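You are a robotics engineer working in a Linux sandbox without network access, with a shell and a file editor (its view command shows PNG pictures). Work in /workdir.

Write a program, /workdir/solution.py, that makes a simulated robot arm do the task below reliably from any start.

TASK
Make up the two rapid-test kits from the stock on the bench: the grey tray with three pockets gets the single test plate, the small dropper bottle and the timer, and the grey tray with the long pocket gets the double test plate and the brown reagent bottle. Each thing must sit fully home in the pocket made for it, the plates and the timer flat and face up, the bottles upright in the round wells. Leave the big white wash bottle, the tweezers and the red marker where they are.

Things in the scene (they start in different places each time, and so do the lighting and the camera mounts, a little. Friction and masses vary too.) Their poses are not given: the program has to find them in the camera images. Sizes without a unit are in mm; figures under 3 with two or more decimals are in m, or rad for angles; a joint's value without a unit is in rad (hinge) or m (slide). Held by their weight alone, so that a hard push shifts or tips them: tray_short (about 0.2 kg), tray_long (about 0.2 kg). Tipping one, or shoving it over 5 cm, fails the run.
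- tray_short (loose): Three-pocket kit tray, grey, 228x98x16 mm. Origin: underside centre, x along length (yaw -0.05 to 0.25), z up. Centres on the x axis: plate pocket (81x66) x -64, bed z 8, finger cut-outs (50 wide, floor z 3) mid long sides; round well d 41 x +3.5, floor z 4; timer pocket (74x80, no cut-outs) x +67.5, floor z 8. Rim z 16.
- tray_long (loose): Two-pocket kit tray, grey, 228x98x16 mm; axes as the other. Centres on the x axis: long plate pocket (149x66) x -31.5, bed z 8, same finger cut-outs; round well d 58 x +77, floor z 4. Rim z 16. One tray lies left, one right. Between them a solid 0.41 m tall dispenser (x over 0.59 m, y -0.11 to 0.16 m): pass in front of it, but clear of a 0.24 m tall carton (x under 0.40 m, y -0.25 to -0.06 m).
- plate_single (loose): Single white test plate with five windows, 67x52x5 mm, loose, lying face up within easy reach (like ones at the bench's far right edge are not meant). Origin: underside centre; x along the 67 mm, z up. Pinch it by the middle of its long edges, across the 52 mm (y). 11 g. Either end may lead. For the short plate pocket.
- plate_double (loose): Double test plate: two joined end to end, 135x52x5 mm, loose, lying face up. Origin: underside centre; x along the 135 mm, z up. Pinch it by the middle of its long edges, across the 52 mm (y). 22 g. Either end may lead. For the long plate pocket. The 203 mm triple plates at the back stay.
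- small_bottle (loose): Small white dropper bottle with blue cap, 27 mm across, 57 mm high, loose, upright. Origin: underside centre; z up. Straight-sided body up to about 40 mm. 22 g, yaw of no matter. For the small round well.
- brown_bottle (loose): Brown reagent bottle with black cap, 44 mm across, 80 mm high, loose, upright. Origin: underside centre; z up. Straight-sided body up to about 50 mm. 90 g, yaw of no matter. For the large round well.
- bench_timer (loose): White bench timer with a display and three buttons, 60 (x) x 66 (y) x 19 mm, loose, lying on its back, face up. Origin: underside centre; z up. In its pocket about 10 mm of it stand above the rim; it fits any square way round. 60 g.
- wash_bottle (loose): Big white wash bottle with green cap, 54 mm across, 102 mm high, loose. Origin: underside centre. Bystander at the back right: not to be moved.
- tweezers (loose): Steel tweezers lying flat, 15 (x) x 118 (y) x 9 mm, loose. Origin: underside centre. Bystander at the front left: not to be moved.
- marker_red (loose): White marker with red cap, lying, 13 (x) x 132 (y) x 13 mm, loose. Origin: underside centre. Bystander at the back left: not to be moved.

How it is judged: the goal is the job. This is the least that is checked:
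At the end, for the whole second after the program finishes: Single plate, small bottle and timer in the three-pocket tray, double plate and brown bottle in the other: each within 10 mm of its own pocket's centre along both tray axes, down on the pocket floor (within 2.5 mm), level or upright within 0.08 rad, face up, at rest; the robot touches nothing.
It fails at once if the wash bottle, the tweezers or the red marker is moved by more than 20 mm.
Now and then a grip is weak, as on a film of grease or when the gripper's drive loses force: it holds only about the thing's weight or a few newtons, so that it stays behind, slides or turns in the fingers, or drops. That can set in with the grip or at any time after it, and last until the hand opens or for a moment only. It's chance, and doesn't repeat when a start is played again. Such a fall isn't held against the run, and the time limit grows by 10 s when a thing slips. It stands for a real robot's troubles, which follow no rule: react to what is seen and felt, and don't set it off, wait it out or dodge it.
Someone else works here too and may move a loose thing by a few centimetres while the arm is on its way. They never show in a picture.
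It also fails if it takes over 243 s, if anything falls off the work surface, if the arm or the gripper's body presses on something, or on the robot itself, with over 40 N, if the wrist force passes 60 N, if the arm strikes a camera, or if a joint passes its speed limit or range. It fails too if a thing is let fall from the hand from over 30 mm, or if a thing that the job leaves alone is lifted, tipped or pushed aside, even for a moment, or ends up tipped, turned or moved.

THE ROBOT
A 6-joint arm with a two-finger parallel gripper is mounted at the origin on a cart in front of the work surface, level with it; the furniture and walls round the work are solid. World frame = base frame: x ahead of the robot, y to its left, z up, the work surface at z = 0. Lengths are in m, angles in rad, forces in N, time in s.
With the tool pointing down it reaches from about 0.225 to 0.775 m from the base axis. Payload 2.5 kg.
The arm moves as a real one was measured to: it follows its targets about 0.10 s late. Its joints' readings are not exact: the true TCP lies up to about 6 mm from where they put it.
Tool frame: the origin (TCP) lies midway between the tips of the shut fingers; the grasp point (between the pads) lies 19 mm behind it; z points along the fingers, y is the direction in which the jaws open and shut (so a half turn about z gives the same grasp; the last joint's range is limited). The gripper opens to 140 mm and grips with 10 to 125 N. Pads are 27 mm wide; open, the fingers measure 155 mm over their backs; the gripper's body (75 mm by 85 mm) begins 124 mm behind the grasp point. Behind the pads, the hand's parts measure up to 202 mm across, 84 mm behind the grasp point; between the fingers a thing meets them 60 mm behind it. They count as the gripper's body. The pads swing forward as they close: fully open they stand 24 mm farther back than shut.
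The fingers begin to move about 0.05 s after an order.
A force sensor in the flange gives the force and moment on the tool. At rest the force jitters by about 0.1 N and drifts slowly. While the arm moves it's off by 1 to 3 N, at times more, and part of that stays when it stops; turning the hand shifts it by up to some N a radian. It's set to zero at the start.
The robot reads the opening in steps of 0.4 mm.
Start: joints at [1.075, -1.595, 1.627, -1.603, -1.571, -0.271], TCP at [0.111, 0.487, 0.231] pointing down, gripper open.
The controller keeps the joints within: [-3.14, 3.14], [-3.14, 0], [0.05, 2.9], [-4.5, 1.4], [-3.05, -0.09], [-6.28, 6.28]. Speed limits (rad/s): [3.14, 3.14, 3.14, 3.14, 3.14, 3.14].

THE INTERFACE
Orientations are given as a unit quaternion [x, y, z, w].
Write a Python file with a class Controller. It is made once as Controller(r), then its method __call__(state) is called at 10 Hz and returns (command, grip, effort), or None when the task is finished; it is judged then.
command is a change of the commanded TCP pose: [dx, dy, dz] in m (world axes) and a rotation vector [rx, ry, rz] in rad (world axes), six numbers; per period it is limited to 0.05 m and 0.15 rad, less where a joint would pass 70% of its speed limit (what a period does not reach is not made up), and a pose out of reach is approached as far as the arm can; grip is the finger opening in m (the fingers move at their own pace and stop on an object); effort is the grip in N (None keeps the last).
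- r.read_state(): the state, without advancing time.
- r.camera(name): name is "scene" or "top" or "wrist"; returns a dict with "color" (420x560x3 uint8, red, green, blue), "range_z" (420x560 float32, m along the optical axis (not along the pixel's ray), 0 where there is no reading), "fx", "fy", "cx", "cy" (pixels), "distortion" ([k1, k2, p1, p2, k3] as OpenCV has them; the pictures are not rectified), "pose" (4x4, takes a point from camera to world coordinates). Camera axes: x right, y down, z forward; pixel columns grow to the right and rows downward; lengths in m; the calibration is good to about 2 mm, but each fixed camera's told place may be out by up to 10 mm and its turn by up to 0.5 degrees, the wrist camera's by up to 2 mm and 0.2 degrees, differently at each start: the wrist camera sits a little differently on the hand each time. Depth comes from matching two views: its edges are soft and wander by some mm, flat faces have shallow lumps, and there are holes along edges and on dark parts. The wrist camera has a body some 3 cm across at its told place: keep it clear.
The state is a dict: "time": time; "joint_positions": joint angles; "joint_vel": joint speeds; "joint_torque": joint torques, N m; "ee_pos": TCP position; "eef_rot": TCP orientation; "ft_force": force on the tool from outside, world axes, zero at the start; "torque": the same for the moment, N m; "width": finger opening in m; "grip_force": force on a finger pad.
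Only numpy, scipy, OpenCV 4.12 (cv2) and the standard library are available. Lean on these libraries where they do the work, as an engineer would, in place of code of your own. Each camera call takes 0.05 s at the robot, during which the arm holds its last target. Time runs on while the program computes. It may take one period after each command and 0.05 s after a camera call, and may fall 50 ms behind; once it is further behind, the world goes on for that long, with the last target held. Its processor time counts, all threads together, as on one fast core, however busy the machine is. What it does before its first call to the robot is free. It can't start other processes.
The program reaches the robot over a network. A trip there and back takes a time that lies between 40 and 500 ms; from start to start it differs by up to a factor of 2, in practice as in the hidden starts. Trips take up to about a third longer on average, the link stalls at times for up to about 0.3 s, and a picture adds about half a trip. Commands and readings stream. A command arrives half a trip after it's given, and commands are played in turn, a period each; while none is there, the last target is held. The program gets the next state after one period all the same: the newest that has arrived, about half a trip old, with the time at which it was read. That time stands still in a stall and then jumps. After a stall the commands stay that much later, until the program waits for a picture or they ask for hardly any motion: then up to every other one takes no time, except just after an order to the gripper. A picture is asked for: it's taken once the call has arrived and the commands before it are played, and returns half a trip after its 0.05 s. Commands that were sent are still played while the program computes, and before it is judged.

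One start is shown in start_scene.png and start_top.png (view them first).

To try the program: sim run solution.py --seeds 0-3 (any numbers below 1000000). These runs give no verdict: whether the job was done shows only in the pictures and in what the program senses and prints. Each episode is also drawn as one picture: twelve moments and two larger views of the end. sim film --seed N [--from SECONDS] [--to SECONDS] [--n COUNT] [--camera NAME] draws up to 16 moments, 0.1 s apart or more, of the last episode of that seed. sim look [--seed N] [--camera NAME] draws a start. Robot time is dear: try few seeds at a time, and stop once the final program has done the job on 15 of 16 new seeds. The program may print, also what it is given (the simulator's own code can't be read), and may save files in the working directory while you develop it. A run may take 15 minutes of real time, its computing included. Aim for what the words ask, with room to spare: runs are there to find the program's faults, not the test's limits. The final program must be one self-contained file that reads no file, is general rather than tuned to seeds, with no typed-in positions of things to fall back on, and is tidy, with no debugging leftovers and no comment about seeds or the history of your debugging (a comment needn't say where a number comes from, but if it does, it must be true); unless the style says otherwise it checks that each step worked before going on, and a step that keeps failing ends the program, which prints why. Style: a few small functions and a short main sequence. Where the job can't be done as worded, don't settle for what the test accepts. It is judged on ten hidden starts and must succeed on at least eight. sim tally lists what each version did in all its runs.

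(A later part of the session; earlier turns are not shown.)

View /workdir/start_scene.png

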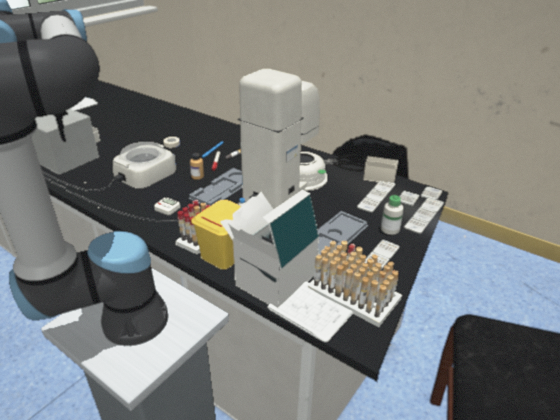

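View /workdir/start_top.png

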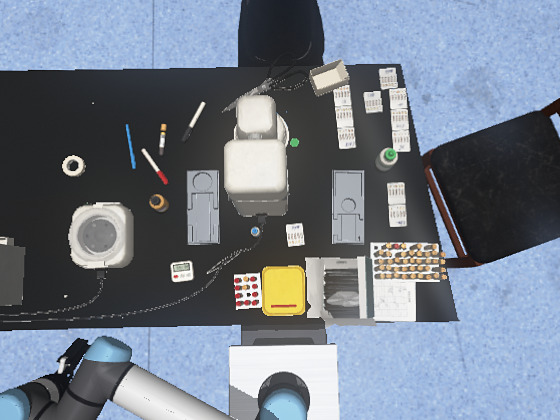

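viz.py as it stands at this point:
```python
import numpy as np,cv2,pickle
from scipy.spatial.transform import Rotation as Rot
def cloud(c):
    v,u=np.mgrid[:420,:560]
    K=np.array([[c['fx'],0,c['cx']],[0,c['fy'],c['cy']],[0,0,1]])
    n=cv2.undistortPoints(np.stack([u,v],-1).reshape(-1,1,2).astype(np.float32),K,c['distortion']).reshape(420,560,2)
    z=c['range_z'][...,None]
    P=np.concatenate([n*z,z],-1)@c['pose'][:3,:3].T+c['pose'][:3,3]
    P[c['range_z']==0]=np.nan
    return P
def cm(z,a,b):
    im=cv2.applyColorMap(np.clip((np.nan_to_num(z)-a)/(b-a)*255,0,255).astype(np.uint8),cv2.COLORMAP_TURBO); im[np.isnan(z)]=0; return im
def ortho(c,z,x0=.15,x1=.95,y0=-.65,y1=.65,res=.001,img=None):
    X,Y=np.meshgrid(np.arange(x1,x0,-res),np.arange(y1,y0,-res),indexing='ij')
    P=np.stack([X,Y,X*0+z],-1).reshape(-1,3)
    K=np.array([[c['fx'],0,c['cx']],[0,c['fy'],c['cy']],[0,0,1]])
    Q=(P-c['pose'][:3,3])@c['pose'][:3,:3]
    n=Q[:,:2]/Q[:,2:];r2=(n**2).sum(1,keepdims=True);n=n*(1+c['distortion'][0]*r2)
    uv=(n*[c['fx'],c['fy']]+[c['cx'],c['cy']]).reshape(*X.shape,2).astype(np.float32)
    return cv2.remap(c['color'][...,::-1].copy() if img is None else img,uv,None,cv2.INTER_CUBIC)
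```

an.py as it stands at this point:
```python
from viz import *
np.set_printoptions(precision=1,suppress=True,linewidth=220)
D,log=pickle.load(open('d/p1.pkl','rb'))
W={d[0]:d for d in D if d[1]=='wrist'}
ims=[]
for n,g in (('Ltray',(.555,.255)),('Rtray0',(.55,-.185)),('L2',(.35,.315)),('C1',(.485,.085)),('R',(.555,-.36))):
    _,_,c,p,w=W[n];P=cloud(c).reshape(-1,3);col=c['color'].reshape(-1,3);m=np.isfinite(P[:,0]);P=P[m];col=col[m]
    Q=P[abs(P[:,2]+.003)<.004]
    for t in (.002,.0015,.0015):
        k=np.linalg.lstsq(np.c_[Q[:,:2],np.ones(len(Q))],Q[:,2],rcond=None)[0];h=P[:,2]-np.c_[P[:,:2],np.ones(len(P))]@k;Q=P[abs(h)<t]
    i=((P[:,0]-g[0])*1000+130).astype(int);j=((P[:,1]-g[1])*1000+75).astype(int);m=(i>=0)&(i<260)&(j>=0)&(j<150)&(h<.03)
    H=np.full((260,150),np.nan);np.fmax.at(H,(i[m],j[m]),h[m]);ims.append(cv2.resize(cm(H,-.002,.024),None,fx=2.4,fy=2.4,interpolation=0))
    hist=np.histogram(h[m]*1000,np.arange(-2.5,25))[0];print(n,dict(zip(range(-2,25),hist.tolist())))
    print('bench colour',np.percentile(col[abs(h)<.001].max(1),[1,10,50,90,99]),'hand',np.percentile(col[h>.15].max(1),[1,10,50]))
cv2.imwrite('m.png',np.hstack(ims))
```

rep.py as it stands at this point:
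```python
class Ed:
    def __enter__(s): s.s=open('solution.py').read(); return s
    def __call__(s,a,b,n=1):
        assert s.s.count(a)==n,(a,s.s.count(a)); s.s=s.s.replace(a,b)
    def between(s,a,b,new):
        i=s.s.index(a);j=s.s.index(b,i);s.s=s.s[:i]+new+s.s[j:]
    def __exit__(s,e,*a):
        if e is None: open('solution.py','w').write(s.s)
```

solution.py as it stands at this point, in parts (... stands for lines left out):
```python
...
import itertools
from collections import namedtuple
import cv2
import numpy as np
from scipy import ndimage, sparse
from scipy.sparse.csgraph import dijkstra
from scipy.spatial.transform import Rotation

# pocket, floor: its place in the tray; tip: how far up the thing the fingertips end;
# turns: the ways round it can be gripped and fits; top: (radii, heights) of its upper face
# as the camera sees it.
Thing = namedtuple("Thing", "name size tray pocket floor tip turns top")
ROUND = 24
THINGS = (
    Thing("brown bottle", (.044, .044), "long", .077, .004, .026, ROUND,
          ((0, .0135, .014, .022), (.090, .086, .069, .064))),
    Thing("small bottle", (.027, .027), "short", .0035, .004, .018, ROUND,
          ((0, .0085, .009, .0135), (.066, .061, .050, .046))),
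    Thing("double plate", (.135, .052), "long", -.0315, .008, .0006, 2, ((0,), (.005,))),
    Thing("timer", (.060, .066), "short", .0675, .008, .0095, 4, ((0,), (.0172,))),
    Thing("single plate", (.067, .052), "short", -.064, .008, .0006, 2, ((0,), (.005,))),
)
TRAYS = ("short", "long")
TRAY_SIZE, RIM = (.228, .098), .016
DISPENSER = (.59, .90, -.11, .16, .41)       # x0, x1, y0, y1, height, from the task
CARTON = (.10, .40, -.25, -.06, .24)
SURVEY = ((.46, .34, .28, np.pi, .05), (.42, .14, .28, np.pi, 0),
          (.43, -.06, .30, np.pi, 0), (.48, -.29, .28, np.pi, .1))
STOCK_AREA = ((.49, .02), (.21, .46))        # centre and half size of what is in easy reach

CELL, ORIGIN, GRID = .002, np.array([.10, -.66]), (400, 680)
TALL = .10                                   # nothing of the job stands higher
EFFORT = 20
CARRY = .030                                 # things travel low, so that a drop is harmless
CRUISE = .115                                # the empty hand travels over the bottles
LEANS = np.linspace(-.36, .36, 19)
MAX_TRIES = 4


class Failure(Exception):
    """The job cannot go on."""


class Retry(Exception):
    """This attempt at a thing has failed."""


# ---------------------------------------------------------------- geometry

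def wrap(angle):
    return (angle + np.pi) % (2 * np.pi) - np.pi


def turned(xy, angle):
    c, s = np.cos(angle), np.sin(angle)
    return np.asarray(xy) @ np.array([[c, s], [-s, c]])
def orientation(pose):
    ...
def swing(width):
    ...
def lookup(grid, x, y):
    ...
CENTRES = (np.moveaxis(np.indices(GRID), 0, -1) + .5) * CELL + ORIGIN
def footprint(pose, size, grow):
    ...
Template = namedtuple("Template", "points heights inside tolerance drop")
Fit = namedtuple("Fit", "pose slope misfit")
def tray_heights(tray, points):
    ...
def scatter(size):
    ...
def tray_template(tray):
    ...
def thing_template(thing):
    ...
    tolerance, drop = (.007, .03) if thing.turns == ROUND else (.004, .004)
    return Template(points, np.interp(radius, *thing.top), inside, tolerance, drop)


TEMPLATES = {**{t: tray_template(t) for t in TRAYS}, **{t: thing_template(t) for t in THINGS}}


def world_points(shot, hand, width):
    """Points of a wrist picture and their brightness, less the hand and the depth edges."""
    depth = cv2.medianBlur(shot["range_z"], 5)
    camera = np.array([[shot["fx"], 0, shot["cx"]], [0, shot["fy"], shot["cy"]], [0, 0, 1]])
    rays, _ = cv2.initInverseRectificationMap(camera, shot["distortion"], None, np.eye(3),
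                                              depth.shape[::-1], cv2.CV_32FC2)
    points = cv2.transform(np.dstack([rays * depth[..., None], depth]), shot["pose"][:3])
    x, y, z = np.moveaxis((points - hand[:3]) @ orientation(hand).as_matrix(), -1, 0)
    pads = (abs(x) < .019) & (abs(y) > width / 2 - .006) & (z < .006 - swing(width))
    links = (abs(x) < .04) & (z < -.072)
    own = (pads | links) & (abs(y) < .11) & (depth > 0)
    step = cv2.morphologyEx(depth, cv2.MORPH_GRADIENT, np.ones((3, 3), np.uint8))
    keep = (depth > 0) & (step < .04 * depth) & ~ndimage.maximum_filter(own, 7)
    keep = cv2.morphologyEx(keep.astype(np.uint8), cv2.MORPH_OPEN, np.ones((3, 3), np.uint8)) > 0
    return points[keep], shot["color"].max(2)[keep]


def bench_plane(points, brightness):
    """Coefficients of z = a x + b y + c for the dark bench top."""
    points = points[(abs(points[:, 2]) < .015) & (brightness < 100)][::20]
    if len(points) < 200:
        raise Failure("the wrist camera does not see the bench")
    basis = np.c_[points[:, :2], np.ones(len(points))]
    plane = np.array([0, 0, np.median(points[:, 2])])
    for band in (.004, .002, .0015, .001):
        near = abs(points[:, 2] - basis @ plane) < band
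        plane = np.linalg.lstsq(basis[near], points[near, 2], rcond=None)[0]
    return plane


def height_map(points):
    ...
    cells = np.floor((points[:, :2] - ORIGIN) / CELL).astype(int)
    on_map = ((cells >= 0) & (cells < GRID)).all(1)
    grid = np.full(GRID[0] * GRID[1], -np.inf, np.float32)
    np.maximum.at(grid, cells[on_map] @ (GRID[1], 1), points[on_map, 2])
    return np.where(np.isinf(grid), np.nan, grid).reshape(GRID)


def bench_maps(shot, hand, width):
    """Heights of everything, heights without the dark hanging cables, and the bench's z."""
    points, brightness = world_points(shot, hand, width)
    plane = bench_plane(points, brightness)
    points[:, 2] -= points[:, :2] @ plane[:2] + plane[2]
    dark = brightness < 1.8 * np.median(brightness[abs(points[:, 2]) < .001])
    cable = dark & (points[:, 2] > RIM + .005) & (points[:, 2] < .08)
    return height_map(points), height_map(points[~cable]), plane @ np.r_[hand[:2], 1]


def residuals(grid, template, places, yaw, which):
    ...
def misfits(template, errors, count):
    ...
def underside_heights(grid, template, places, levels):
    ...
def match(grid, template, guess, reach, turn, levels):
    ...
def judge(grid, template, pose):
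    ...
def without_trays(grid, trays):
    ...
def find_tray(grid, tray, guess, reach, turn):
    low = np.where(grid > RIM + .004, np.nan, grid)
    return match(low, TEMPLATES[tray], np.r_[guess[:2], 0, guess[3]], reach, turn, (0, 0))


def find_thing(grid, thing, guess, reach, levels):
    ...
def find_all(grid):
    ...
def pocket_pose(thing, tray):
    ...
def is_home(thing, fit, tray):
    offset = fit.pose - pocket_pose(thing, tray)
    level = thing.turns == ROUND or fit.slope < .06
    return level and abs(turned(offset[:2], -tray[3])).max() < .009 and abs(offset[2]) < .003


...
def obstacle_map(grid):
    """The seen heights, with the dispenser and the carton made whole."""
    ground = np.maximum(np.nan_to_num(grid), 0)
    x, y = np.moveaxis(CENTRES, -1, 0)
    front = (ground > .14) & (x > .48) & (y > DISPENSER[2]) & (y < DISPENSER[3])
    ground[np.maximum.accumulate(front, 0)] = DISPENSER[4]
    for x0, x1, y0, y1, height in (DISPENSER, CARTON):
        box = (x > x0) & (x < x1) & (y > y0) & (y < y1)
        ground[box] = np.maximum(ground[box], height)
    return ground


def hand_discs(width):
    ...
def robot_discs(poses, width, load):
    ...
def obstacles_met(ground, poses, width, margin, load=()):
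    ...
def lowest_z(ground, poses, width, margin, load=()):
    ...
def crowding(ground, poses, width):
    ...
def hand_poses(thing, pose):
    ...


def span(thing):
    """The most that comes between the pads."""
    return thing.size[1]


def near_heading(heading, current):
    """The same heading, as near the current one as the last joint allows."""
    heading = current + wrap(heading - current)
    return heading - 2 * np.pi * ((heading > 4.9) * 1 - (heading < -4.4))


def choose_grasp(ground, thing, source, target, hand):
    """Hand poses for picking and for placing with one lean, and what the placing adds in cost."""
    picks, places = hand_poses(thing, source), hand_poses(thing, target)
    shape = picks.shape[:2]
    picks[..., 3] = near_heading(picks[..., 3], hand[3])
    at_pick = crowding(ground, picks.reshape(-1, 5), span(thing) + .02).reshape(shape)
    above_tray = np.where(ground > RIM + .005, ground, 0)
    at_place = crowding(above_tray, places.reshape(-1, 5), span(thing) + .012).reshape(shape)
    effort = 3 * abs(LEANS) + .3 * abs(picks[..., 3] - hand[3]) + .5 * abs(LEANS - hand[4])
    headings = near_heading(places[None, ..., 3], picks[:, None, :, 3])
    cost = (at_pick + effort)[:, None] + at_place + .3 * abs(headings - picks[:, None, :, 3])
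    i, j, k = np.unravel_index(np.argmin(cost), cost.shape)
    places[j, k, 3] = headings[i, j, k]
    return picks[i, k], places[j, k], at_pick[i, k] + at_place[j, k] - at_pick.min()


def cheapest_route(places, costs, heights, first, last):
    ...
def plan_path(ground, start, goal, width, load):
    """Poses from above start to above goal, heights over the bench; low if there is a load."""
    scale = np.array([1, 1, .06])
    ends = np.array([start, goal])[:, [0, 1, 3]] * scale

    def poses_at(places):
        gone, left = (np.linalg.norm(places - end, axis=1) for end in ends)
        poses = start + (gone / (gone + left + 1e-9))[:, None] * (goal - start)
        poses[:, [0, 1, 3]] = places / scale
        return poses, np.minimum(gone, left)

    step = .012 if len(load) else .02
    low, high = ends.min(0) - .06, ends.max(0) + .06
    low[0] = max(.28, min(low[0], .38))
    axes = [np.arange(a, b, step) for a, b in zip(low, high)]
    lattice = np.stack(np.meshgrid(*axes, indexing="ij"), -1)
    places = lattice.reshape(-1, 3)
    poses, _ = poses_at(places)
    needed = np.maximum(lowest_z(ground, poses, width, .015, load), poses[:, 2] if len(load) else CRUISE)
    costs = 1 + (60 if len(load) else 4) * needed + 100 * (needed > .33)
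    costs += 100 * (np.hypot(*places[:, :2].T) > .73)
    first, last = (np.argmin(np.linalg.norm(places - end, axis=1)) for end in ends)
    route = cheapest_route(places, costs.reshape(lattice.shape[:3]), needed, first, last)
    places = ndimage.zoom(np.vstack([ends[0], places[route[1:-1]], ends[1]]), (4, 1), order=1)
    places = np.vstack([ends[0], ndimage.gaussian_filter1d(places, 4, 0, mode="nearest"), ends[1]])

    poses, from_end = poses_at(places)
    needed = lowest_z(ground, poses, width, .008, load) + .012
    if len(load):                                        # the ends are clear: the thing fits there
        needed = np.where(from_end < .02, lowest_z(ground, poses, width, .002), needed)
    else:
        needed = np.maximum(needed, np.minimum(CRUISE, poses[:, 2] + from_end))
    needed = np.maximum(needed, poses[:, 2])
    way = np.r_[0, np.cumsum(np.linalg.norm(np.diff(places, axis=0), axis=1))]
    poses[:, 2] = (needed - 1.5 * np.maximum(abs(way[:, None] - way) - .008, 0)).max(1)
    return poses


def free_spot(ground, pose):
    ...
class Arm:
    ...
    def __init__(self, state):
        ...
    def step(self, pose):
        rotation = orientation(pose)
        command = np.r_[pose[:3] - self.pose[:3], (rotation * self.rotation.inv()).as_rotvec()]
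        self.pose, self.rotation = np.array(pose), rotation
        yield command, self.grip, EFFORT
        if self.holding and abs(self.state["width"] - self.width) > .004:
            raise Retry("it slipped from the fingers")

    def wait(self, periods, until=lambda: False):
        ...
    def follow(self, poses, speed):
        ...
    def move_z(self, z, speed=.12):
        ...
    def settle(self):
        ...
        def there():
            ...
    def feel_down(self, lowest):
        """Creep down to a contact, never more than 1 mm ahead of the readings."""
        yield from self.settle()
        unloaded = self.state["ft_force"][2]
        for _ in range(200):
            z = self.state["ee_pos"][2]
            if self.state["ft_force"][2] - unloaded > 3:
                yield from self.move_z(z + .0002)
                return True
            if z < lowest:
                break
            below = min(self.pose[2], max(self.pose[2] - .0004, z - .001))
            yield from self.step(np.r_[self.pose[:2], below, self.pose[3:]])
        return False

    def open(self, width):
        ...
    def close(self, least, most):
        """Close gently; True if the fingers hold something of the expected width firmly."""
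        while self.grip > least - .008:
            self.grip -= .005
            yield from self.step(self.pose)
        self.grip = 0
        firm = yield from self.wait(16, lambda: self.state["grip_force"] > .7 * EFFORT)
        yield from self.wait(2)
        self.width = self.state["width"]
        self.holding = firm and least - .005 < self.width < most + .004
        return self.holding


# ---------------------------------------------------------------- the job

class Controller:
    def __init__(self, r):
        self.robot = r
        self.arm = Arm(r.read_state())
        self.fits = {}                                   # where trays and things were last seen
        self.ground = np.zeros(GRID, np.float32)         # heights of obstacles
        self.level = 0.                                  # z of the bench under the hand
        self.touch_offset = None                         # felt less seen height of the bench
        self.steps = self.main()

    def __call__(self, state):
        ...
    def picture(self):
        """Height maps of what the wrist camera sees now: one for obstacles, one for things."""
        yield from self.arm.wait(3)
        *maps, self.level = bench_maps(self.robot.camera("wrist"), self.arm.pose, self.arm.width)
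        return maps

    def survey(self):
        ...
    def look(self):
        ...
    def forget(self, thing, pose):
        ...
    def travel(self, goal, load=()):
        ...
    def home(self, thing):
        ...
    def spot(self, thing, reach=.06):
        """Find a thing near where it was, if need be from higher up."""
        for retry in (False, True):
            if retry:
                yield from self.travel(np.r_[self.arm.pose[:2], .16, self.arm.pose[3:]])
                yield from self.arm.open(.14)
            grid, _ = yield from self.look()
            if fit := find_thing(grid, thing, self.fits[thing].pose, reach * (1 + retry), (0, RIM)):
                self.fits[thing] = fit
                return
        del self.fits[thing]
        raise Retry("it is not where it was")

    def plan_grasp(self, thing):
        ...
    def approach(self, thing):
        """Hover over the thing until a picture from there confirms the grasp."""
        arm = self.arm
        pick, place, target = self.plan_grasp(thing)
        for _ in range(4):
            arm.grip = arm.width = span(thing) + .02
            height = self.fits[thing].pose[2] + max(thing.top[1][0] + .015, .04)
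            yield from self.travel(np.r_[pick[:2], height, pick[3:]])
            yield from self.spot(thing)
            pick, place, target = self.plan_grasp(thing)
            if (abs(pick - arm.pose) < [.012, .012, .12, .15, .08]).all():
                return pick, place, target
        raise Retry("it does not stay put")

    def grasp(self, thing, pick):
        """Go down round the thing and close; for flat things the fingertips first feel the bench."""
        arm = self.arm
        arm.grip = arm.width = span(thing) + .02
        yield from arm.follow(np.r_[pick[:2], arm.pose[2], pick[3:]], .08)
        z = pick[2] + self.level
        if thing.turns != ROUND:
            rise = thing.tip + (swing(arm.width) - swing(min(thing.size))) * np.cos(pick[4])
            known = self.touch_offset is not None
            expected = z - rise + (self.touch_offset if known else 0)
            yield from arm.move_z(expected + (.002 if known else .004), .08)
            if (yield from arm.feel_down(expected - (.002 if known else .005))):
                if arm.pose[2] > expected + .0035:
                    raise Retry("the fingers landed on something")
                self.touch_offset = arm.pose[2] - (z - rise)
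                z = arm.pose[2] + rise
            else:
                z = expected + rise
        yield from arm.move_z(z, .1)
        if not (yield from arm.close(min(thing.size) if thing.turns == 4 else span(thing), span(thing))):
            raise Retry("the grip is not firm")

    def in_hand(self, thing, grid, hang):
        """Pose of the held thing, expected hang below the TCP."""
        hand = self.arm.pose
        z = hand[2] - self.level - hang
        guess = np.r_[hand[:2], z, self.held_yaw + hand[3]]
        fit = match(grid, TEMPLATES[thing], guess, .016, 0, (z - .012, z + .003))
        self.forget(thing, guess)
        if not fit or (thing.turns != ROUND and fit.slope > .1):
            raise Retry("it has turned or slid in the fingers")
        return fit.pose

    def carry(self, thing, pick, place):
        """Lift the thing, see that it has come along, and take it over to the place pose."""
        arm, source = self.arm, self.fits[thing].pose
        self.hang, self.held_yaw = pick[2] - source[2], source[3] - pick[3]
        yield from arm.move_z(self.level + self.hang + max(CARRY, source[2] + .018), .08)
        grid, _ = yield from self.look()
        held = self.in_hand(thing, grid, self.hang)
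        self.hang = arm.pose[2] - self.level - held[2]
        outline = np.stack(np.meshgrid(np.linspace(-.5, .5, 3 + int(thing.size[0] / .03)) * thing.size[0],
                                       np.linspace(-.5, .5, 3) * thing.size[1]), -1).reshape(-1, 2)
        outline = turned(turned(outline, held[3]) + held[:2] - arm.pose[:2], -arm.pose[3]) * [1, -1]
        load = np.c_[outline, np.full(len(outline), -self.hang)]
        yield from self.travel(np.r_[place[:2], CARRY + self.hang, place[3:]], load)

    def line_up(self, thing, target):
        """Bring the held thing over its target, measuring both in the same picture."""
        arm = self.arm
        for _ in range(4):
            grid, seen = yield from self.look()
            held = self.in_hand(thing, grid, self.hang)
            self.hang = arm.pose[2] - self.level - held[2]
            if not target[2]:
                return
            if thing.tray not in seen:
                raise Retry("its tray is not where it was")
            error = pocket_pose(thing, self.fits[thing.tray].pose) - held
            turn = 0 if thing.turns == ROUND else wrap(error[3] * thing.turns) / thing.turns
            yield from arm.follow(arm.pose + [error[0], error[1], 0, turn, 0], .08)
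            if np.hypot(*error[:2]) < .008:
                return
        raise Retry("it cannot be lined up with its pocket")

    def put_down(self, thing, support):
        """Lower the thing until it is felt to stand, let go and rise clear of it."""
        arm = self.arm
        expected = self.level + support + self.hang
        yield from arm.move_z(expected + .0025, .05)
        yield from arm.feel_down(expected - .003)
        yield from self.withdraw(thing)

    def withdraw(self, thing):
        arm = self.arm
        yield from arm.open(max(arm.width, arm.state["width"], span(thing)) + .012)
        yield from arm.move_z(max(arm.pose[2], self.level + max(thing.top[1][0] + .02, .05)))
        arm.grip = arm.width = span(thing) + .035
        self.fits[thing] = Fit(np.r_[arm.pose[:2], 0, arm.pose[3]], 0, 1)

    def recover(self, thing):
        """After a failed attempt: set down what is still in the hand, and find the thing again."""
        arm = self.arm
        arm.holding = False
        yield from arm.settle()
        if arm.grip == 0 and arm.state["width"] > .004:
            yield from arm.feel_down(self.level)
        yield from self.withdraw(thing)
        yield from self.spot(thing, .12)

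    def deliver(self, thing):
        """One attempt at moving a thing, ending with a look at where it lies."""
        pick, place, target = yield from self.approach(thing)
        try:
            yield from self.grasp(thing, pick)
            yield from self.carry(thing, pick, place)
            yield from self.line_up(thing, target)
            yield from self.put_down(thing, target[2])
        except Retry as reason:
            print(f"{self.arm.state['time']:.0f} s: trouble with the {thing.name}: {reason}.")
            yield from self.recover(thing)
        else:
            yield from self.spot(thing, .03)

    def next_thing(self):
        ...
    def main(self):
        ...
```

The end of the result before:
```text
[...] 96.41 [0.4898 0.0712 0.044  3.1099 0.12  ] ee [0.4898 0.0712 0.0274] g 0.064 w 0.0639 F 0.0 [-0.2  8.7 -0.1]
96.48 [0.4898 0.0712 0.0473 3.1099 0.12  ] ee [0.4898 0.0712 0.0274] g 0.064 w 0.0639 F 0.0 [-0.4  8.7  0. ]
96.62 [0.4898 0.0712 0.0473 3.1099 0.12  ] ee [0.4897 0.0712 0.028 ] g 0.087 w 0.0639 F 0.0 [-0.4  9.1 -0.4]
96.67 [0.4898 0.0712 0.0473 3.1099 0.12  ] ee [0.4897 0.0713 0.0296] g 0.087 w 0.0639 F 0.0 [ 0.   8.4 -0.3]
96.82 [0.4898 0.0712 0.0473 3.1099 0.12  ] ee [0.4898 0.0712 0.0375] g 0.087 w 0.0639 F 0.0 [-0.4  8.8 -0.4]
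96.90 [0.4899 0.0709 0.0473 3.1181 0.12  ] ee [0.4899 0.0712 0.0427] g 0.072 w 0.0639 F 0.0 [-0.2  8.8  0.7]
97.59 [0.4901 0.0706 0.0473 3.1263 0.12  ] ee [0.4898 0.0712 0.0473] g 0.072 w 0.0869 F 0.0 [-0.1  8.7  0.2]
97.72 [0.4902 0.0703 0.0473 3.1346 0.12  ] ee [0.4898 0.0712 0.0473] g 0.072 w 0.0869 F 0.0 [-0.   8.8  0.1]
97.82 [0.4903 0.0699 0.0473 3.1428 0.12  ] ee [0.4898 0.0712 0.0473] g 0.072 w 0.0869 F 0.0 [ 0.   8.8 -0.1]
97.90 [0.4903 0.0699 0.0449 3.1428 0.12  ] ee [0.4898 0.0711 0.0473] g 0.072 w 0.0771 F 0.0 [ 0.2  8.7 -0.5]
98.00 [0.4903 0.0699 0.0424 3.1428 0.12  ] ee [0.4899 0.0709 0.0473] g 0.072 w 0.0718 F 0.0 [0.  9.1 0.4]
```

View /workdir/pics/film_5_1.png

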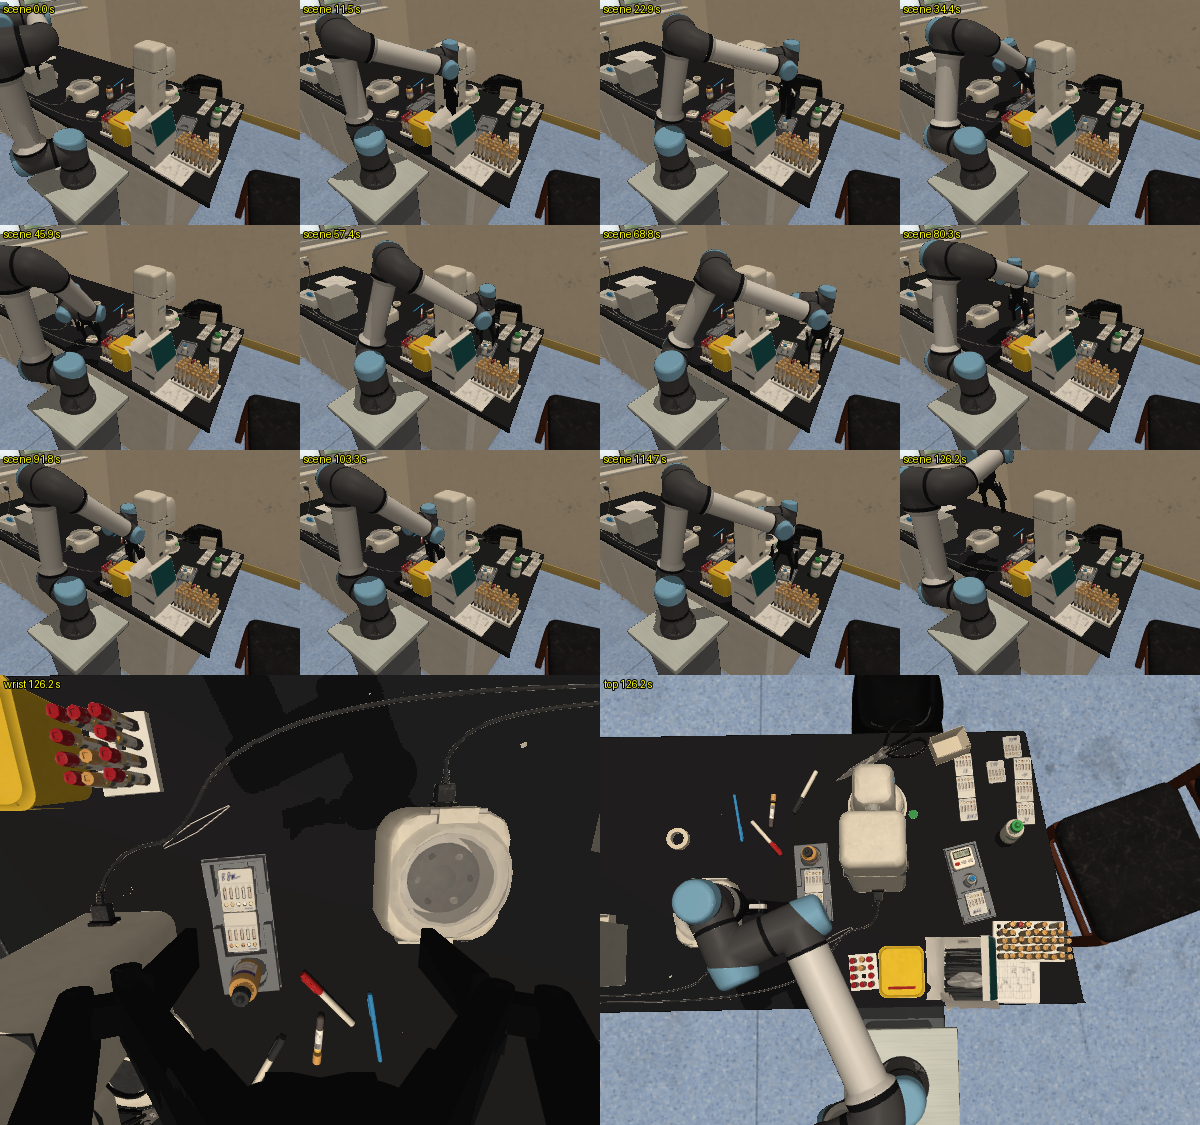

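```bash
cd /workdir; cat > sh.py <<'E'
from solution import *
import pickle,sys
from viz import cm
shots,log=pickle.load(open(sys.argv[1],'rb'))
ims=[]
for t in map(float,sys.argv[2:]):
    T,c,p,w=min(shots,key=lambda s:abs(s[0]-t))
    E,G,l=bench_maps(c,p,w);i,j=((p[:2]-ORIGIN)/CELL).astype(int)
    m=cm(np.pad(G,70,constant_values=np.nan)[i:i+140,j:j+140],-.003,.04)
    im=c['color'][...,::-1].copy();cv2.putText(im,'%.1f'%T,(5,20),0,.6,(0,255,255))
    ims.append(np.hstack([im,cv2.resize(m,None,fx=3,fy=3,interpolation=0)]))
ims+=[ims[0]*0]*(len(ims)%2)
cv2.imwrite('m.png',np.vstack([np.hstack(ims[i:i+2]) for i in range(0,len(ims),2)]))
E
sed -n '1,/approach double/p' d/run_17992148674.txt | grep -E "line_up|tray|seen|width|hand"; python3 sh.py d/run_17992148674.pkl 74.9 79.9 108.7 113.8 34.5 55.5
```

View /workdir/m.png

```text
11.3   seen [ 0.4706 -0.0433 -0.0002  0.1   ] 0.12 0.09
14.1   width 0.0253 touch None level -0.0026
14.9   in hand [-0.3  0.6 -0.3]
16.9 > line_up small bottle [ 0.5641 -0.2016  0.004   0.2555]
17.2   tray short [ 0.5567 -0.2066  0.0002  0.25  ] 0.24
17.2   in hand [-1.   1.7  0.1]
22.8   tray short [ 0.5567 -0.2053  0.0002  0.257 ] 0.20
22.8   seen [ 0.5594 -0.2057  0.004   2.6117] 0.10 0.10
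26.8   tray long [0.5621 0.2398 0.0001 0.089 ] 0.25
26.8   seen [0.5646 0.362  0.0006 0.1   ] 0.04 0.13
29.8   width 0.0412 touch None level -0.0037
30.8   tray long [0.5634 0.2412 0.0001 0.1055] 0.26
30.8   in hand [5.7 0.4 0.2]
32.5 > line_up brown bottle [0.6388 0.2466 0.004  0.089 ]
32.8   tray long [0.56   0.2392 0.0003 0.1   ] 0.24
32.8   in hand [ 6.2 -0.3  0.1]
37.9   tray long [0.56   0.2392 0.0002 0.0875] 0.26
37.9   seen [0.636  0.2455 0.0045 2.9688] 0.07 0.11
41.3   seen [0.3532 0.2986 0.0004 0.3781] 0.01 0.10
48.2   width 0.0605 touch -0.0012080003522731836 level -0.0029
49.1   in hand [ 4.5  3.9 -0.9]
54.5 > line_up timer [ 0.622  -0.1881  0.008   0.257 ]
54.8   tray short [ 0.5594 -0.2053  0.0003  0.2555] 0.29
54.8   in hand [4.8 4.8 0.1]
59.4   tray short [ 0.5587 -0.2067  0.0003  0.2445] 0.28
59.4   seen [ 0.6247 -0.185   0.0084  3.4117] 0.00 0.10
```

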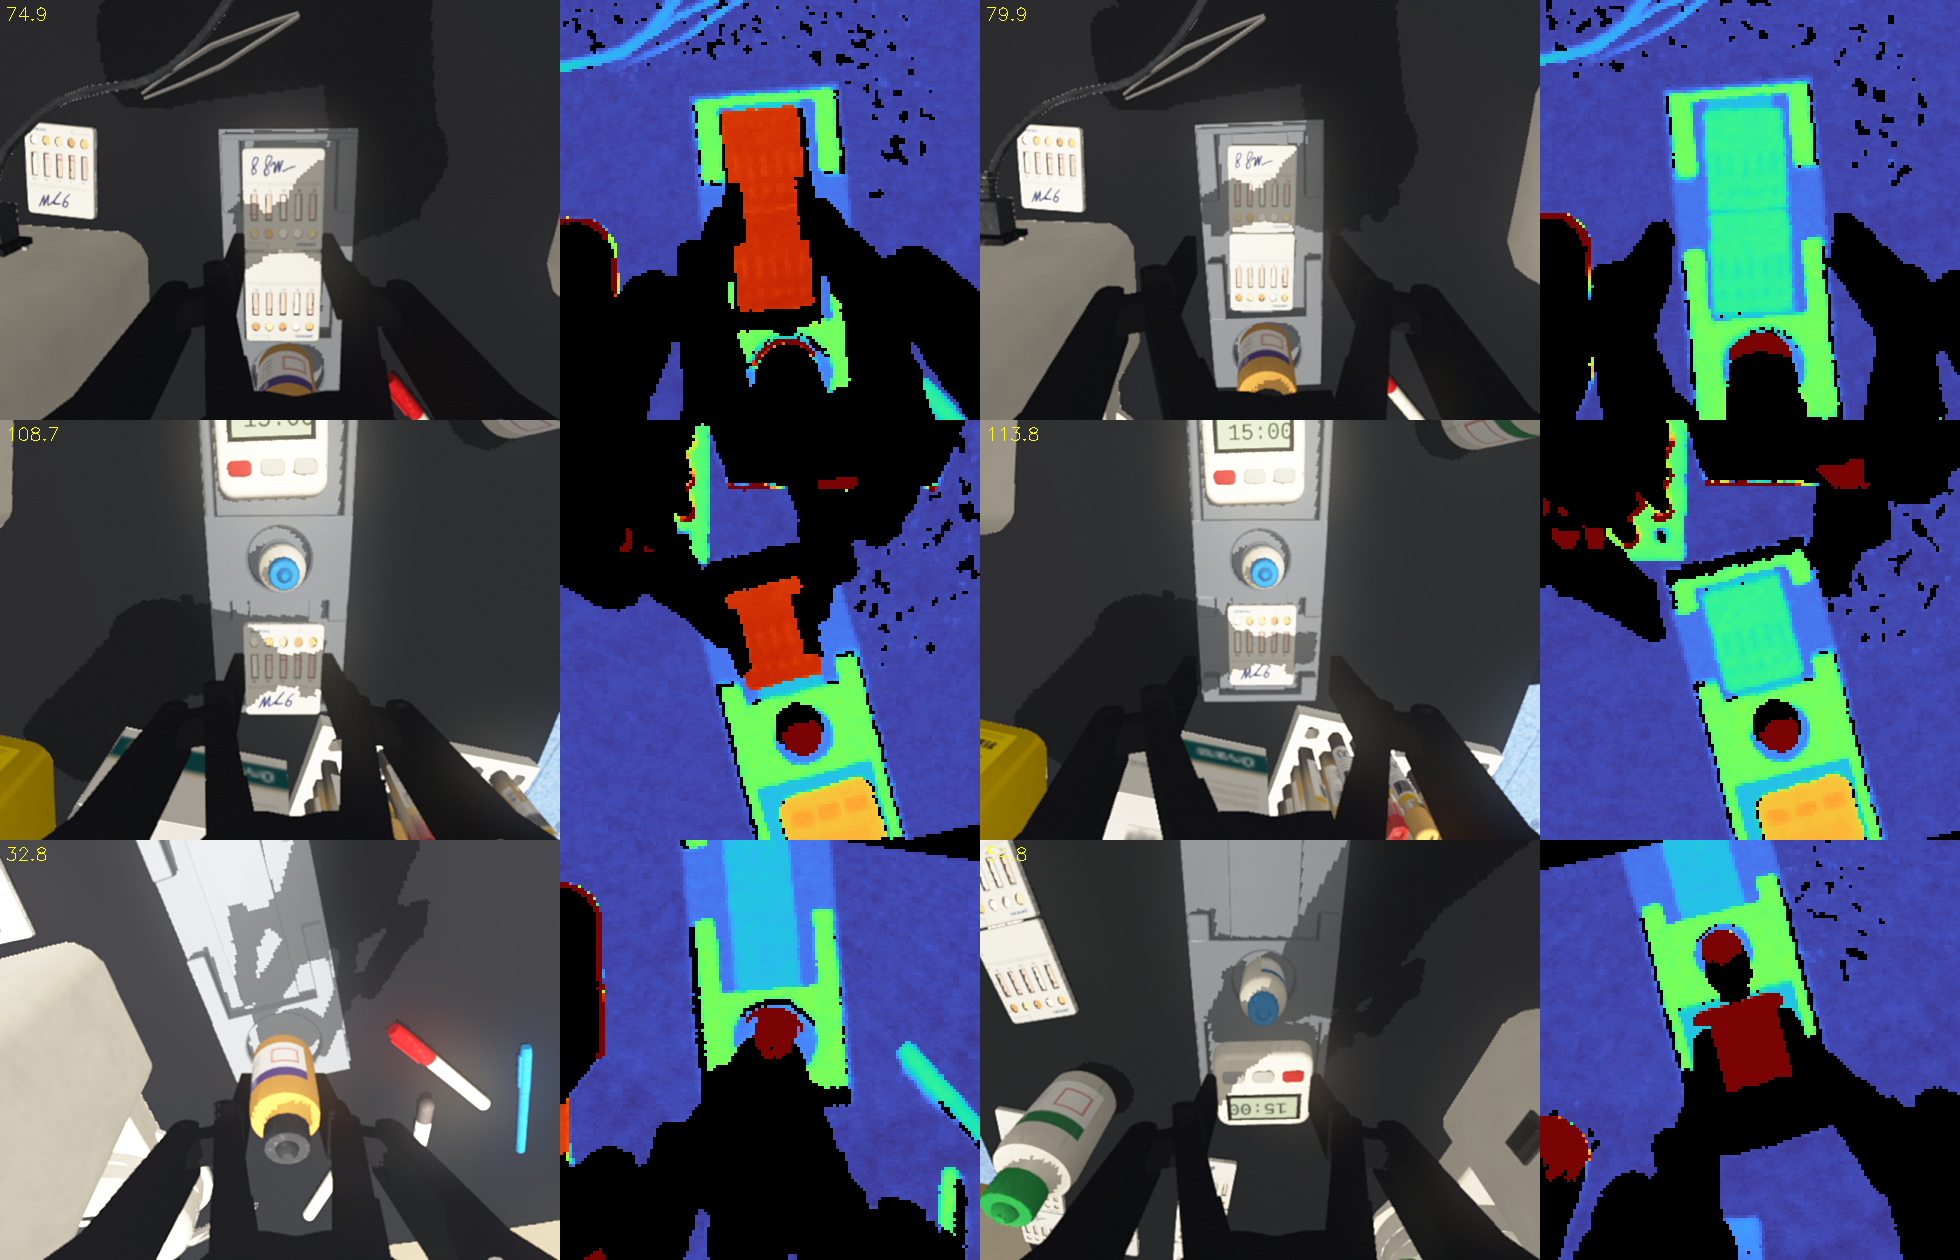

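```bash
cd /workdir; cat > an.py <<'E'
from solution import *
import pickle,viz
np.set_printoptions(precision=4,suppress=True,linewidth=200)
for f in ('d/run_17992148674.pkl','d/run_17992148520.pkl'):
    shots,log=pickle.load(open(f,'rb'));o=[]
    for T,c,p,w in shots[:16]:
        P=viz.cloud(c).reshape(-1,3);L=(P-p[:3])@orientation(p).as_matrix();x,y,z=L.T
        m=(abs(x)<.009)&(z<-swing(w)-.01)&(z>-swing(w)-.05)&(abs(abs(y)-w/2)<.006)
        a,b=np.median(y[m&(y>0)]),np.median(y[m&(y<0)])
        o.append('%.0f:%.1f/%.1f(%d)'%(w*1000,(a+b)*500,(a-b-w)*1000,m.sum()))
    print(' '.join(o))
E,G=np.fmax.reduce([bench_maps(c,p,w)[:2] for T,c,p,w in shots[:4]]);F=find_all(G);g=obstacle_map(E)
for T,c,p,w in shots[4:]:
    if T<42:
        e=bench_maps(c,p,w)[0];l=np.isfinite(e)&(g<TALL);g[l]=np.maximum(e[l],0)
t=THINGS[3];tp=pocket_pose(t,F['short'].pose);P=hand_poses(t,tp);g2=np.where(g>.021,g,0)
print(P[:,0,3]);print(LEANS);print(crowding(g2,P.reshape(-1,5),.078).reshape(4,-1).round(0))
for k in (16,17,18):
  for m in (.002,.007):
    print(k,m,[(i,round(float(a[0]),3),round(float((a-b-P[2,k,2])[0]),3)) for i,(a,b) in enumerate(obstacles_met(g2,P[2,k][None],.078,m)) if a-b-P[2,k,2]>.003])
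print(list(enumerate(np.round(hand_discs(.078),3).tolist())))
cv2.imwrite('m.png',cv2.resize(viz.cm(g,0,.1)[120:320,330:560],None,fx=4,fy=4,interpolation=0))
E
python3 an.py
```

View /workdir/m.png

```text
140:-1.6/-0.1(1702) 140:-1.6/-0.1(1498) 140:-1.6/-0.1(1631) 140:-1.6/-0.2(1628) 47:-1.4/-0.1(355) 25:-0.2/-5.0(714) 25:-0.2/-4.9(722) 62:-1.5/-0.2(566) 64:-1.5/-0.2(560) 41:-0.5/-4.1(787) 41:-0.4/-3.7(806) 79:-1.6/-0.1(778) 86:-1.6/-0.4(820) 60:-1.5/-0.3(584) 60:-1.5/-0.3(580) 101:-1.7/0.2(1123)
140:0.1/0.4(1652) 140:0.2/0.4(1598) 140:0.1/0.4(1567) 140:0.1/0.4(1695) 64:0.2/-0.0(565) 43:0.8/-3.6(739) 43:0.8/-3.3(756) 79:0.1/-0.1(773) 47:0.3/-0.0(369) 25:0.7/-4.1(735) 25:0.7/-4.1(734) 62:0.1/0.3(523) 86:0.1/0.0(869) 62:0.0/0.1(544) 62:0.1/-0.0(550) 101:-0.0/0.4(1014)
[-0.011   1.5598  3.1306  4.7014]
[-0.36 -0.32 -0.28 -0.24 -0.2  -0.16 -0.12 -0.08 -0.04  0.    0.04  0.08  0.12  0.16  0.2   0.24  0.28  0.32  0.36]
[[  5.   6.   6.   6.  14.  52.  52.  53.  60.  98.  98.  98. 100. 120. 120. 120. 120. 120. 120.]
 [321. 319. 319. 268. 241. 199. 137.  97.  93.  93.  73.  70.  70.  70.  70.  55.  48.  26.  24.]
 [120. 120. 120. 120. 120. 120. 100.  98.  98.  98.  60.  53.  52.  52.  14.   6.   6.   6.   5.]
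 [ 24.  26.  48.  55.  70.  70.  72.  93.  96. 118. 138. 142. 182. 244. 286. 313. 364. 364. 366.]]
16 0.002 []
16 0.007 []
17 0.002 []
17 0.007 []
18 0.002 []
18 0.007 []
[(0, [0.0, 0.0, 0.163, 0.04, 0.02]), (1, [0.0, 0.0, 0.193, 0.04, 0.02]), (2, [0.0, 0.0, 0.223, 0.04, 0.02]), (3, [0.0, 0.0, 0.253, 0.04, 0.02]), (4, [0.0, 0.0, 0.283, 0.04, 0.02]), (5, [0.0, 0.0, 0.313, 0.04, 0.02]), (6, [0.0, 0.0, 0.343, 0.04, 0.02]), (7, [0.079, -0.007, 0.225, 0.016, 0.016]), (8, [0.055, 0.0, 0.235, 0.016, 0.016]), (9, [0.0, 0.043, 0.006, 0.004, 0.0]), (10, [0.0, 0.055, 0.086, 0.016, 0.015]), (11, [0.0, 0.054, 0.125, 0.016, 0.02]), (12, [0.0, 0.052, 0.165, 0.016, 0.02]), (13, [0.014, 0.043, 0.006, 0.004, 0.0]), (14, [0.014, 0.047, 0.051, 0.004, 0.02]), (15, [0.022, 0.027, 0.16, 0.016, 0.02]), (16, [-0.014, 0.043, 0.006, 0.004, 0.0]), (17, [-0.014, 0.047, 0.051, 0.004, 0.02]), (18, [-0.022, 0.027, 0.16, 0.016, 0.02]), (19, [0.0, -0.043, 0.006, 0.004, 0.0]), (20, [0.0, -0.055, 0.086, 0.016, 0.015]), (21, [0.0, -0.054, 0.125, 0.016, 0.02]), (22, [0.0, -0.052, 0.165, 0.016, 0.02]), (23, [0.014, -0.043, 0.006, 0.004, 0.0]), (24, [0.014, -0.047, 0.051, 0.004, 0.02]), (25, [0.022, -0.027, 0.16, 0.016, 0.02]), (26, [-0.014, -0.043, 0.006, 0.004, 0.0]), (27, [-0.014, -0.047, 0.051, 0.004, 0.02]), (28, [-0.022, -0.027, 0.16, 0.016, 0.02])]
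```

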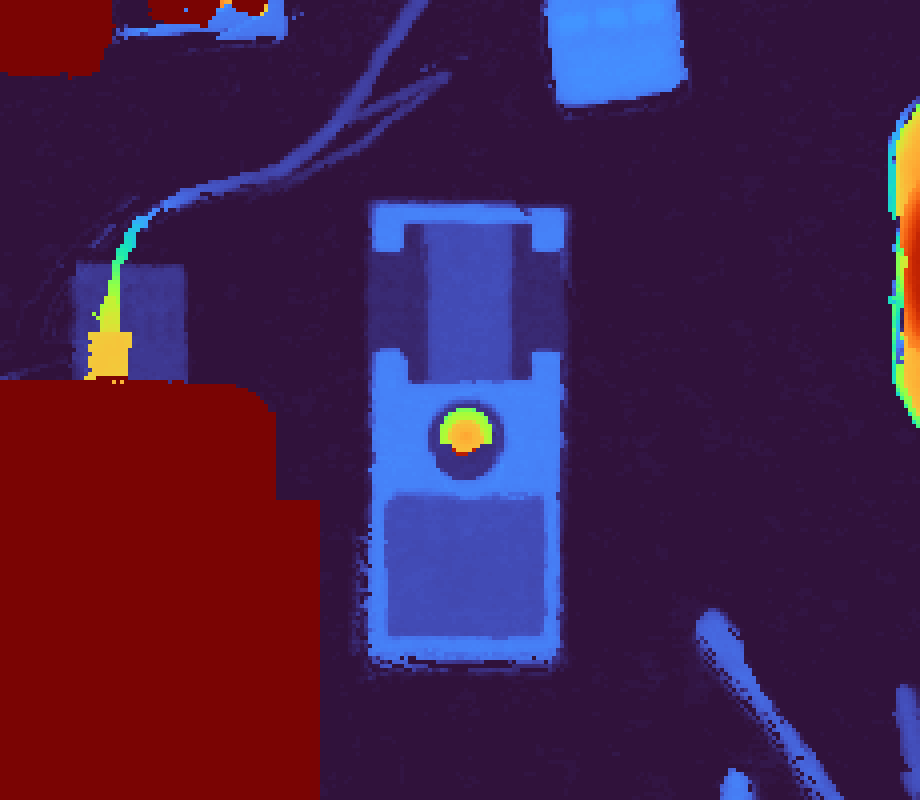

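```bash
cd /workdir; python3 - <<'E'
from rep import Ed
with Ed() as r:
    r('.077, .004, .026, ROUND','.077, .004, .034, ROUND')
    r('.0035, .004, .018, ROUND','.0035, .004, .025, ROUND')
    r("MAX_TRIES = 4\n","NUDGES = .0035 * np.array([[0, 0], [1, 0], [-1, 0], [0, 1], [0, -1]])\nMAX_TRIES = 4\n")
    r('''    """This attempt at a thing has failed."""
''','''    """This attempt at a thing has failed."""


class Slip(Retry):
    """The opening has changed while the hand held something."""
''')
    r('raise Retry("it slipped from the fingers")','raise Slip("it slipped in the fingers")')
    r.between("def world_points(","def bench_plane(",'''def tool_points(shot, hand):
    """Smoothed depth of a wrist picture, and its points in the tool frame."""
    depth = cv2.medianBlur(shot["range_z"], 5)
    camera = np.array([[shot["fx"], 0, shot["cx"]], [0, shot["fy"], shot["cy"]], [0, 0, 1]])
    rays, _ = cv2.initInverseRectificationMap(camera, shot["distortion"], None, np.eye(3),
                                              depth.shape[::-1], cv2.CV_32FC2)
    points = cv2.transform(np.dstack([rays * depth[..., None], depth]), shot["pose"][:3])
    return depth, (points - hand[:3]) @ orientation(hand).as_matrix()


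def camera_offset(shot, hand, width):
    """The wrist camera's error along the jaws, from where it sees the two open pads."""
    x, y, z = tool_points(shot, hand)[1].reshape(-1, 3).T
    faces = y[(abs(x) < .009) & (abs(z + swing(width) + .03) < .02) & (abs(abs(y) - width / 2) < .006)]
    if min((faces > 0).sum(), (faces < 0).sum()) < 50:
        raise Failure("the wrist camera does not see the fingers")
    return (np.median(faces[faces > 0]) + np.median(faces[faces < 0])) / 2


def world_points(shot, hand, width, offset):
    """Points of a wrist picture and their brightness, less the hand and the depth edges."""
    depth, points = tool_points(shot, hand)
    points[..., 1] -= offset
    x, y, z = np.moveaxis(points, -1, 0)
    pads = (abs(x) < .019) & (abs(y) > width / 2 - .004) & (z < .006 - swing(width))
    links = (abs(x) < .04) & (z < -.072)
    own = (pads | links) & (abs(y) < .11) & (depth > 0)
    step = cv2.morphologyEx(depth, cv2.MORPH_GRADIENT, np.ones((3, 3), np.uint8))
    keep = (depth > 0) & (step < .04 * depth) & ~ndimage.maximum_filter(own, 7)
    keep = cv2.morphologyEx(keep.astype(np.uint8), cv2.MORPH_OPEN, np.ones((3, 3), np.uint8)) > 0
    return orientation(hand).apply(points[keep]) + hand[:3], shot["color"].max(2)[keep]


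''')
    r("def bench_maps(shot, hand, width):","def bench_maps(shot, hand, width, offset):")
    r("world_points(shot, hand, width)\n","world_points(shot, hand, width, offset)\n")
    r('''        *maps, self.level = bench_maps(self.robot.camera("wrist"), self.arm.pose, self.arm.width)
''','''        view = self.robot.camera("wrist"), self.arm.pose, self.arm.width
        if self.camera_offset is None:
            self.camera_offset = camera_offset(*view)
        *maps, self.level = bench_maps(*view, self.camera_offset)
''')
    r("        self.steps = self.main()","        self.camera_offset = None\n        self.hang = self.held_yaw = 0.                   # of the held thing, relative to the hand\n        self.steps = self.main()")
    r('''    low = np.where(grid > RIM + .004, np.nan, grid)
''','''    """Fit a tray, leaving out what stands above its rim or lies at the height of a plate in it."""
    low = np.where((grid > RIM + .004) | (abs(grid - .013) < .0015), np.nan, grid)
''')
    r("fit.slope < .06","fit.slope < .04");r(".max() < .009 and",".max() < .012 and")
    r("at_place[j, k] - at_pick.min()","at_place[j, k] - at_pick.min() - at_place.min()")
    r("and what the placing adds in cost","and the cost of sharing that lean")
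    r("""    needed = np.maximum(lowest_z(ground, poses, width, .015, load), poses[:, 2] if len(load) else CRUISE)
""","""    least = poses[:, 2] if len(load) else CRUISE
    needed = np.mean([np.maximum(lowest_z(ground, poses, width, margin, load), least)
                      for margin in (.007, .016)], 0)
""")
    r.between("    needed = lowest_z(ground, poses, width, .008, load) + .012","    needed = np.maximum(needed, poses[:, 2])\n","""    needed = lowest_z(ground, poses, width, .008, load) + .012
    for within, checked in ((.045, load), (.025, ())):   # the ends may be tight; the load fits there
        needed = np.where(from_end < within, lowest_z(ground, poses, width, .002, checked) + .005, needed)
    if not len(load):
        needed = np.maximum(needed, np.minimum(CRUISE, poses[:, 2] + from_end))
""")
    r("        for _ in range(200):","        for _ in range(400):")
    r.between("    def in_hand(","    def line_up(",'''    def in_hand(self, thing, grid):
        """Pose of the held thing; notes how far it hangs below the TCP."""
        hand = self.arm.pose
        z = hand[2] - self.level - self.hang
        guess = np.r_[hand[:2], z, self.held_yaw + hand[3]]
        fit = match(grid, TEMPLATES[thing], guess, .016, 0, (z - height(thing) + thing.tip, z + .003))
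        self.forget(thing, guess)
        if not fit or (thing.turns != ROUND and fit.slope > .1):
            raise Retry("it is not square in the fingers")
        self.hang += z - fit.pose[2]
        along = turned(fit.pose[:2] - hand[:2], -hand[3])[0]      # sideways the jaws centre it
        return np.r_[hand[:2] + turned([along, 0], hand[3]), fit.pose[2:]]

    def carry(self, thing, place):
        """See that the thing is in the hand, and take it over to the place pose."""
        arm = self.arm
        for _ in range(3):
            grid, _ = yield from self.look()
            load = load_points(thing, self.in_hand(thing, grid), arm.pose, self.hang)
            try:
                return (yield from self.travel(
                    np.r_[place[:2], carry_height(thing) + self.hang, place[3:]], load))
            except Slip:
                if not (yield from arm.still_holds()):
                    raise Retry("it dropped on the way") from None
        raise Retry("it keeps slipping")

''')
    r('''            held = self.in_hand(thing, grid, self.hang)
            self.hang = arm.pose[2] - self.level - held[2]
            if not''','''            held = self.in_hand(thing, grid)
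            if not''')
    r('''            raise Retry("the grip is not firm")
''','''            raise Retry("the grip is not firm")
        source = self.fits[thing].pose
        self.hang, self.held_yaw = pick[2] - source[2], source[3] - pick[3]
        yield from arm.move_z(self.level + self.hang + max(carry_height(thing), source[2] + .018), .08)
''')
    r("Go down round the thing and close; for flat","Go down round the thing, close and lift; for flat")
    r("self.carry(thing, pick, place)","self.carry(thing, place)")
    r.between("    def put_down(","    def withdraw(",'''    def put_down(self, thing, support):
        """Lower the thing until it is felt to stand; off a pocket's rim, try a little aside."""
        arm, centre = self.arm, self.arm.pose
        seated = self.level + support + self.hang
        above = self.level + (RIM if support else 0) + self.hang + .0025
        for nudge in NUDGES:
            yield from arm.follow(np.r_[centre[:2] + turned(nudge, centre[3]), above, centre[3:]], .08)
            yield from arm.feel_down(seated - .003)
            if arm.pose[2] < seated + .004:
                return (yield from self.withdraw(thing))
            yield from arm.move_z(above)
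        raise Retry("it does not go into its pocket")

''')
    r('''        arm.holding = False
        yield from arm.settle()
        if arm.grip == 0 and arm.state["width"] > .004:
            yield from arm.feel_down(self.level)
''','''        if arm.holding and (yield from arm.still_holds()):
            arm.holding = False
            below = self.ground[footprint(arm.pose, np.full(2, max(thing.size)), .02)].max()
            yield from arm.move_z(min(arm.pose[2], self.level + below + height(thing) + .02), .05)
            yield from arm.feel_down(self.level)
''')
    r('''        return self.holding

''','''        return self.holding

    def still_holds(self):
        """Stop, and tell from the opening whether anything is left between the fingers."""
        self.holding = False
        yield from self.wait(3)
        yield from self.settle()
        self.width = self.state["width"]
        self.holding = self.width > .005
        return self.holding

''')
    r('''def near_heading(''','''def height(thing):
    return thing.top[1][0]


def carry_height(thing):
    """Low, so that a drop is harmless; but a dropped thing must clear the fingertips."""
    return max(.03, height(thing) - thing.tip + .002)


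def load_points(thing, pose, hand, hang):
    """Points over the underside of a held thing: ahead of, across from and over the TCP."""
    u, v = (np.linspace(-side / 2, side / 2, 3 + int(side / .06) * 2) for side in thing.size)
    points = turned(np.stack(np.meshgrid(u, v), -1).reshape(-1, 2), pose[3]) + pose[:2]
    return np.c_[turned(points - hand[:2], -hand[3]) * [1, -1], np.full(len(points), -hang)]


def near_heading(''')
    r("CARRY = .030                                 # things travel low, so that a drop is harmless\n","")
    r("height = self.fits[thing].pose[2] + max(thing.top[1][0] + .015, .04)","hover = self.fits[thing].pose[2] + max(height(thing) + .015, .04)")
    r("np.r_[pick[:2], height, pick[3:]]","np.r_[pick[:2], hover, pick[3:]]")
    r("max(thing.top[1][0] + .02, .05)","max(height(thing) + .025, .05)")
    r("    for x0, x1, y0, y1, height in (DISPENSER, CARTON):","    for x0, x1, y0, y1, top in (DISPENSER, CARTON):")
    r("np.maximum(ground[box], height)","np.maximum(ground[box], top)")
    r("""            grid, _ = yield from self.look()
            if fit := find_thing(""","""            grid, _ = yield from self.look()
            for other in set(THINGS) - {thing}:
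                grid[footprint(self.fits[other].pose, other.size, -.003)] = np.nan
            if fit := find_thing(""")
    r("""        del self.fits[thing]
""","")
E
python3 - <<'E'
s=open('/workdir/devtail.py').read()
a=s.index('def _ih');s=s[:a]+'''def _ih(s,thing,grid):
    h=s.hang;p=_C.in_hand(s,thing,grid); s.say('  in hand',(np.r_[turned(p[:2]-s.arm.pose[:2],-s.arm.pose[3]),s.hang-h]*1000).round(1)); return p
Controller.in_hand=_ih
'''
open('/workdir/devtail.py','w').write(s)
E
sed -i 's/bench_maps(c,p,w)/bench_maps(c,p,w,0)/' sh.py off.py
cat > an.py <<'E'
from solution import *
import pickle
np.set_printoptions(precision=4,suppress=True,linewidth=200)
shots,log=pickle.load(open('d/run_17992148674.pkl','rb'))
o=camera_offset(*shots[0][1:]);print(o)
E,G=np.fmax.reduce([bench_maps(c,p,w,o)[:2] for T,c,p,w in shots[-4:]]);F=find_all(G)
for k,f in F.items(): print(getattr(k,'name',k),f.pose,'%.2f %.2f'%f[1:], k in TRAYS or (is_home(k,f,F[k.tray].pose),(f.pose-pocket_pose(k,F[k.tray].pose))[:3]*1000))
for T,c,p,w in shots[4:-4]:
    g=bench_maps(c,p,w,o)[1]
    for k in TRAYS:
        if np.linalg.norm(F[k].pose[:2]-p[:2])<.17:
            f=find_tray(g,k,F[k].pose,.055,.25);print('%.1f'%T,k,f and (((f.pose-F[k].pose)*1000).round(1),round(f.misfit,2)))
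E
python3 an.py
```

```text
-0.0015951955318451103
short [ 0.56   -0.2005  0.0005  0.2165] 0.00 0.38 True
long [0.5595 0.2457 0.0005 0.1125] 0.00 0.38 True
brown bottle [0.6355 0.251  0.0043 0.1125] 0.07 0.15 (np.True_, array([-0.5132, -3.3442,  0.3346]))
small bottle [ 0.5613 -0.2012  0.0037  0.2165] 0.20 0.14 (np.True_, array([-2.1183, -1.452 , -0.3012]))
double plate [0.5322 0.243  0.0082 0.0257] 0.00 0.14 (np.True_, array([4.0009, 0.8363, 0.184 ]))
timer [ 0.6247 -0.1799  0.0082  0.3213] 0.01 0.12 (np.True_, array([-1.2238,  6.0981,  0.1508]))
single plate [ 0.492  -0.2212  0.0084  0.2159] 0.01 0.16 (np.True_, array([-5.4945, -6.95  ,  0.3651]))
17.2 short (array([-2.7, -4. , -0.3, 37.5]), np.float64(0.23))
22.8 short (array([-2. , -3.3, -0.3, 37.5]), np.float64(0.19))
26.8 long (array([  4. ,  -4. ,  -0.3, -19.5]), np.float64(0.25))
30.8 long (array([  4. ,  -4. ,  -0.3, -16.5]), np.float64(0.26))
32.8 long (array([  1.3,  -4.7,  -0.2, -19.5]), np.float64(0.24))
37.9 long (array([  0.6,  -5.4,  -0.2, -19.5]), np.float64(0.25))
54.8 short (array([-3.4, -4. , -0.2, 37.5]), np.float64(0.29))
59.4 short (array([-3.4, -4. , -0.3, 32. ]), np.float64(0.27))
74.9 long (array([  2. ,  -1.3,  -0.2, -14. ]), np.float64(0.37))
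79.9 long (array([  2. ,  -2. ,  -0.3, -30.5]), np.float64(0.29))
108.7 short (array([-3.3, -2. , -0.2, 16.5]), np.float64(0.32))
113.8 short (array([-3.3, -2. , -0.2, 48.5]), np.float64(0.29))
```

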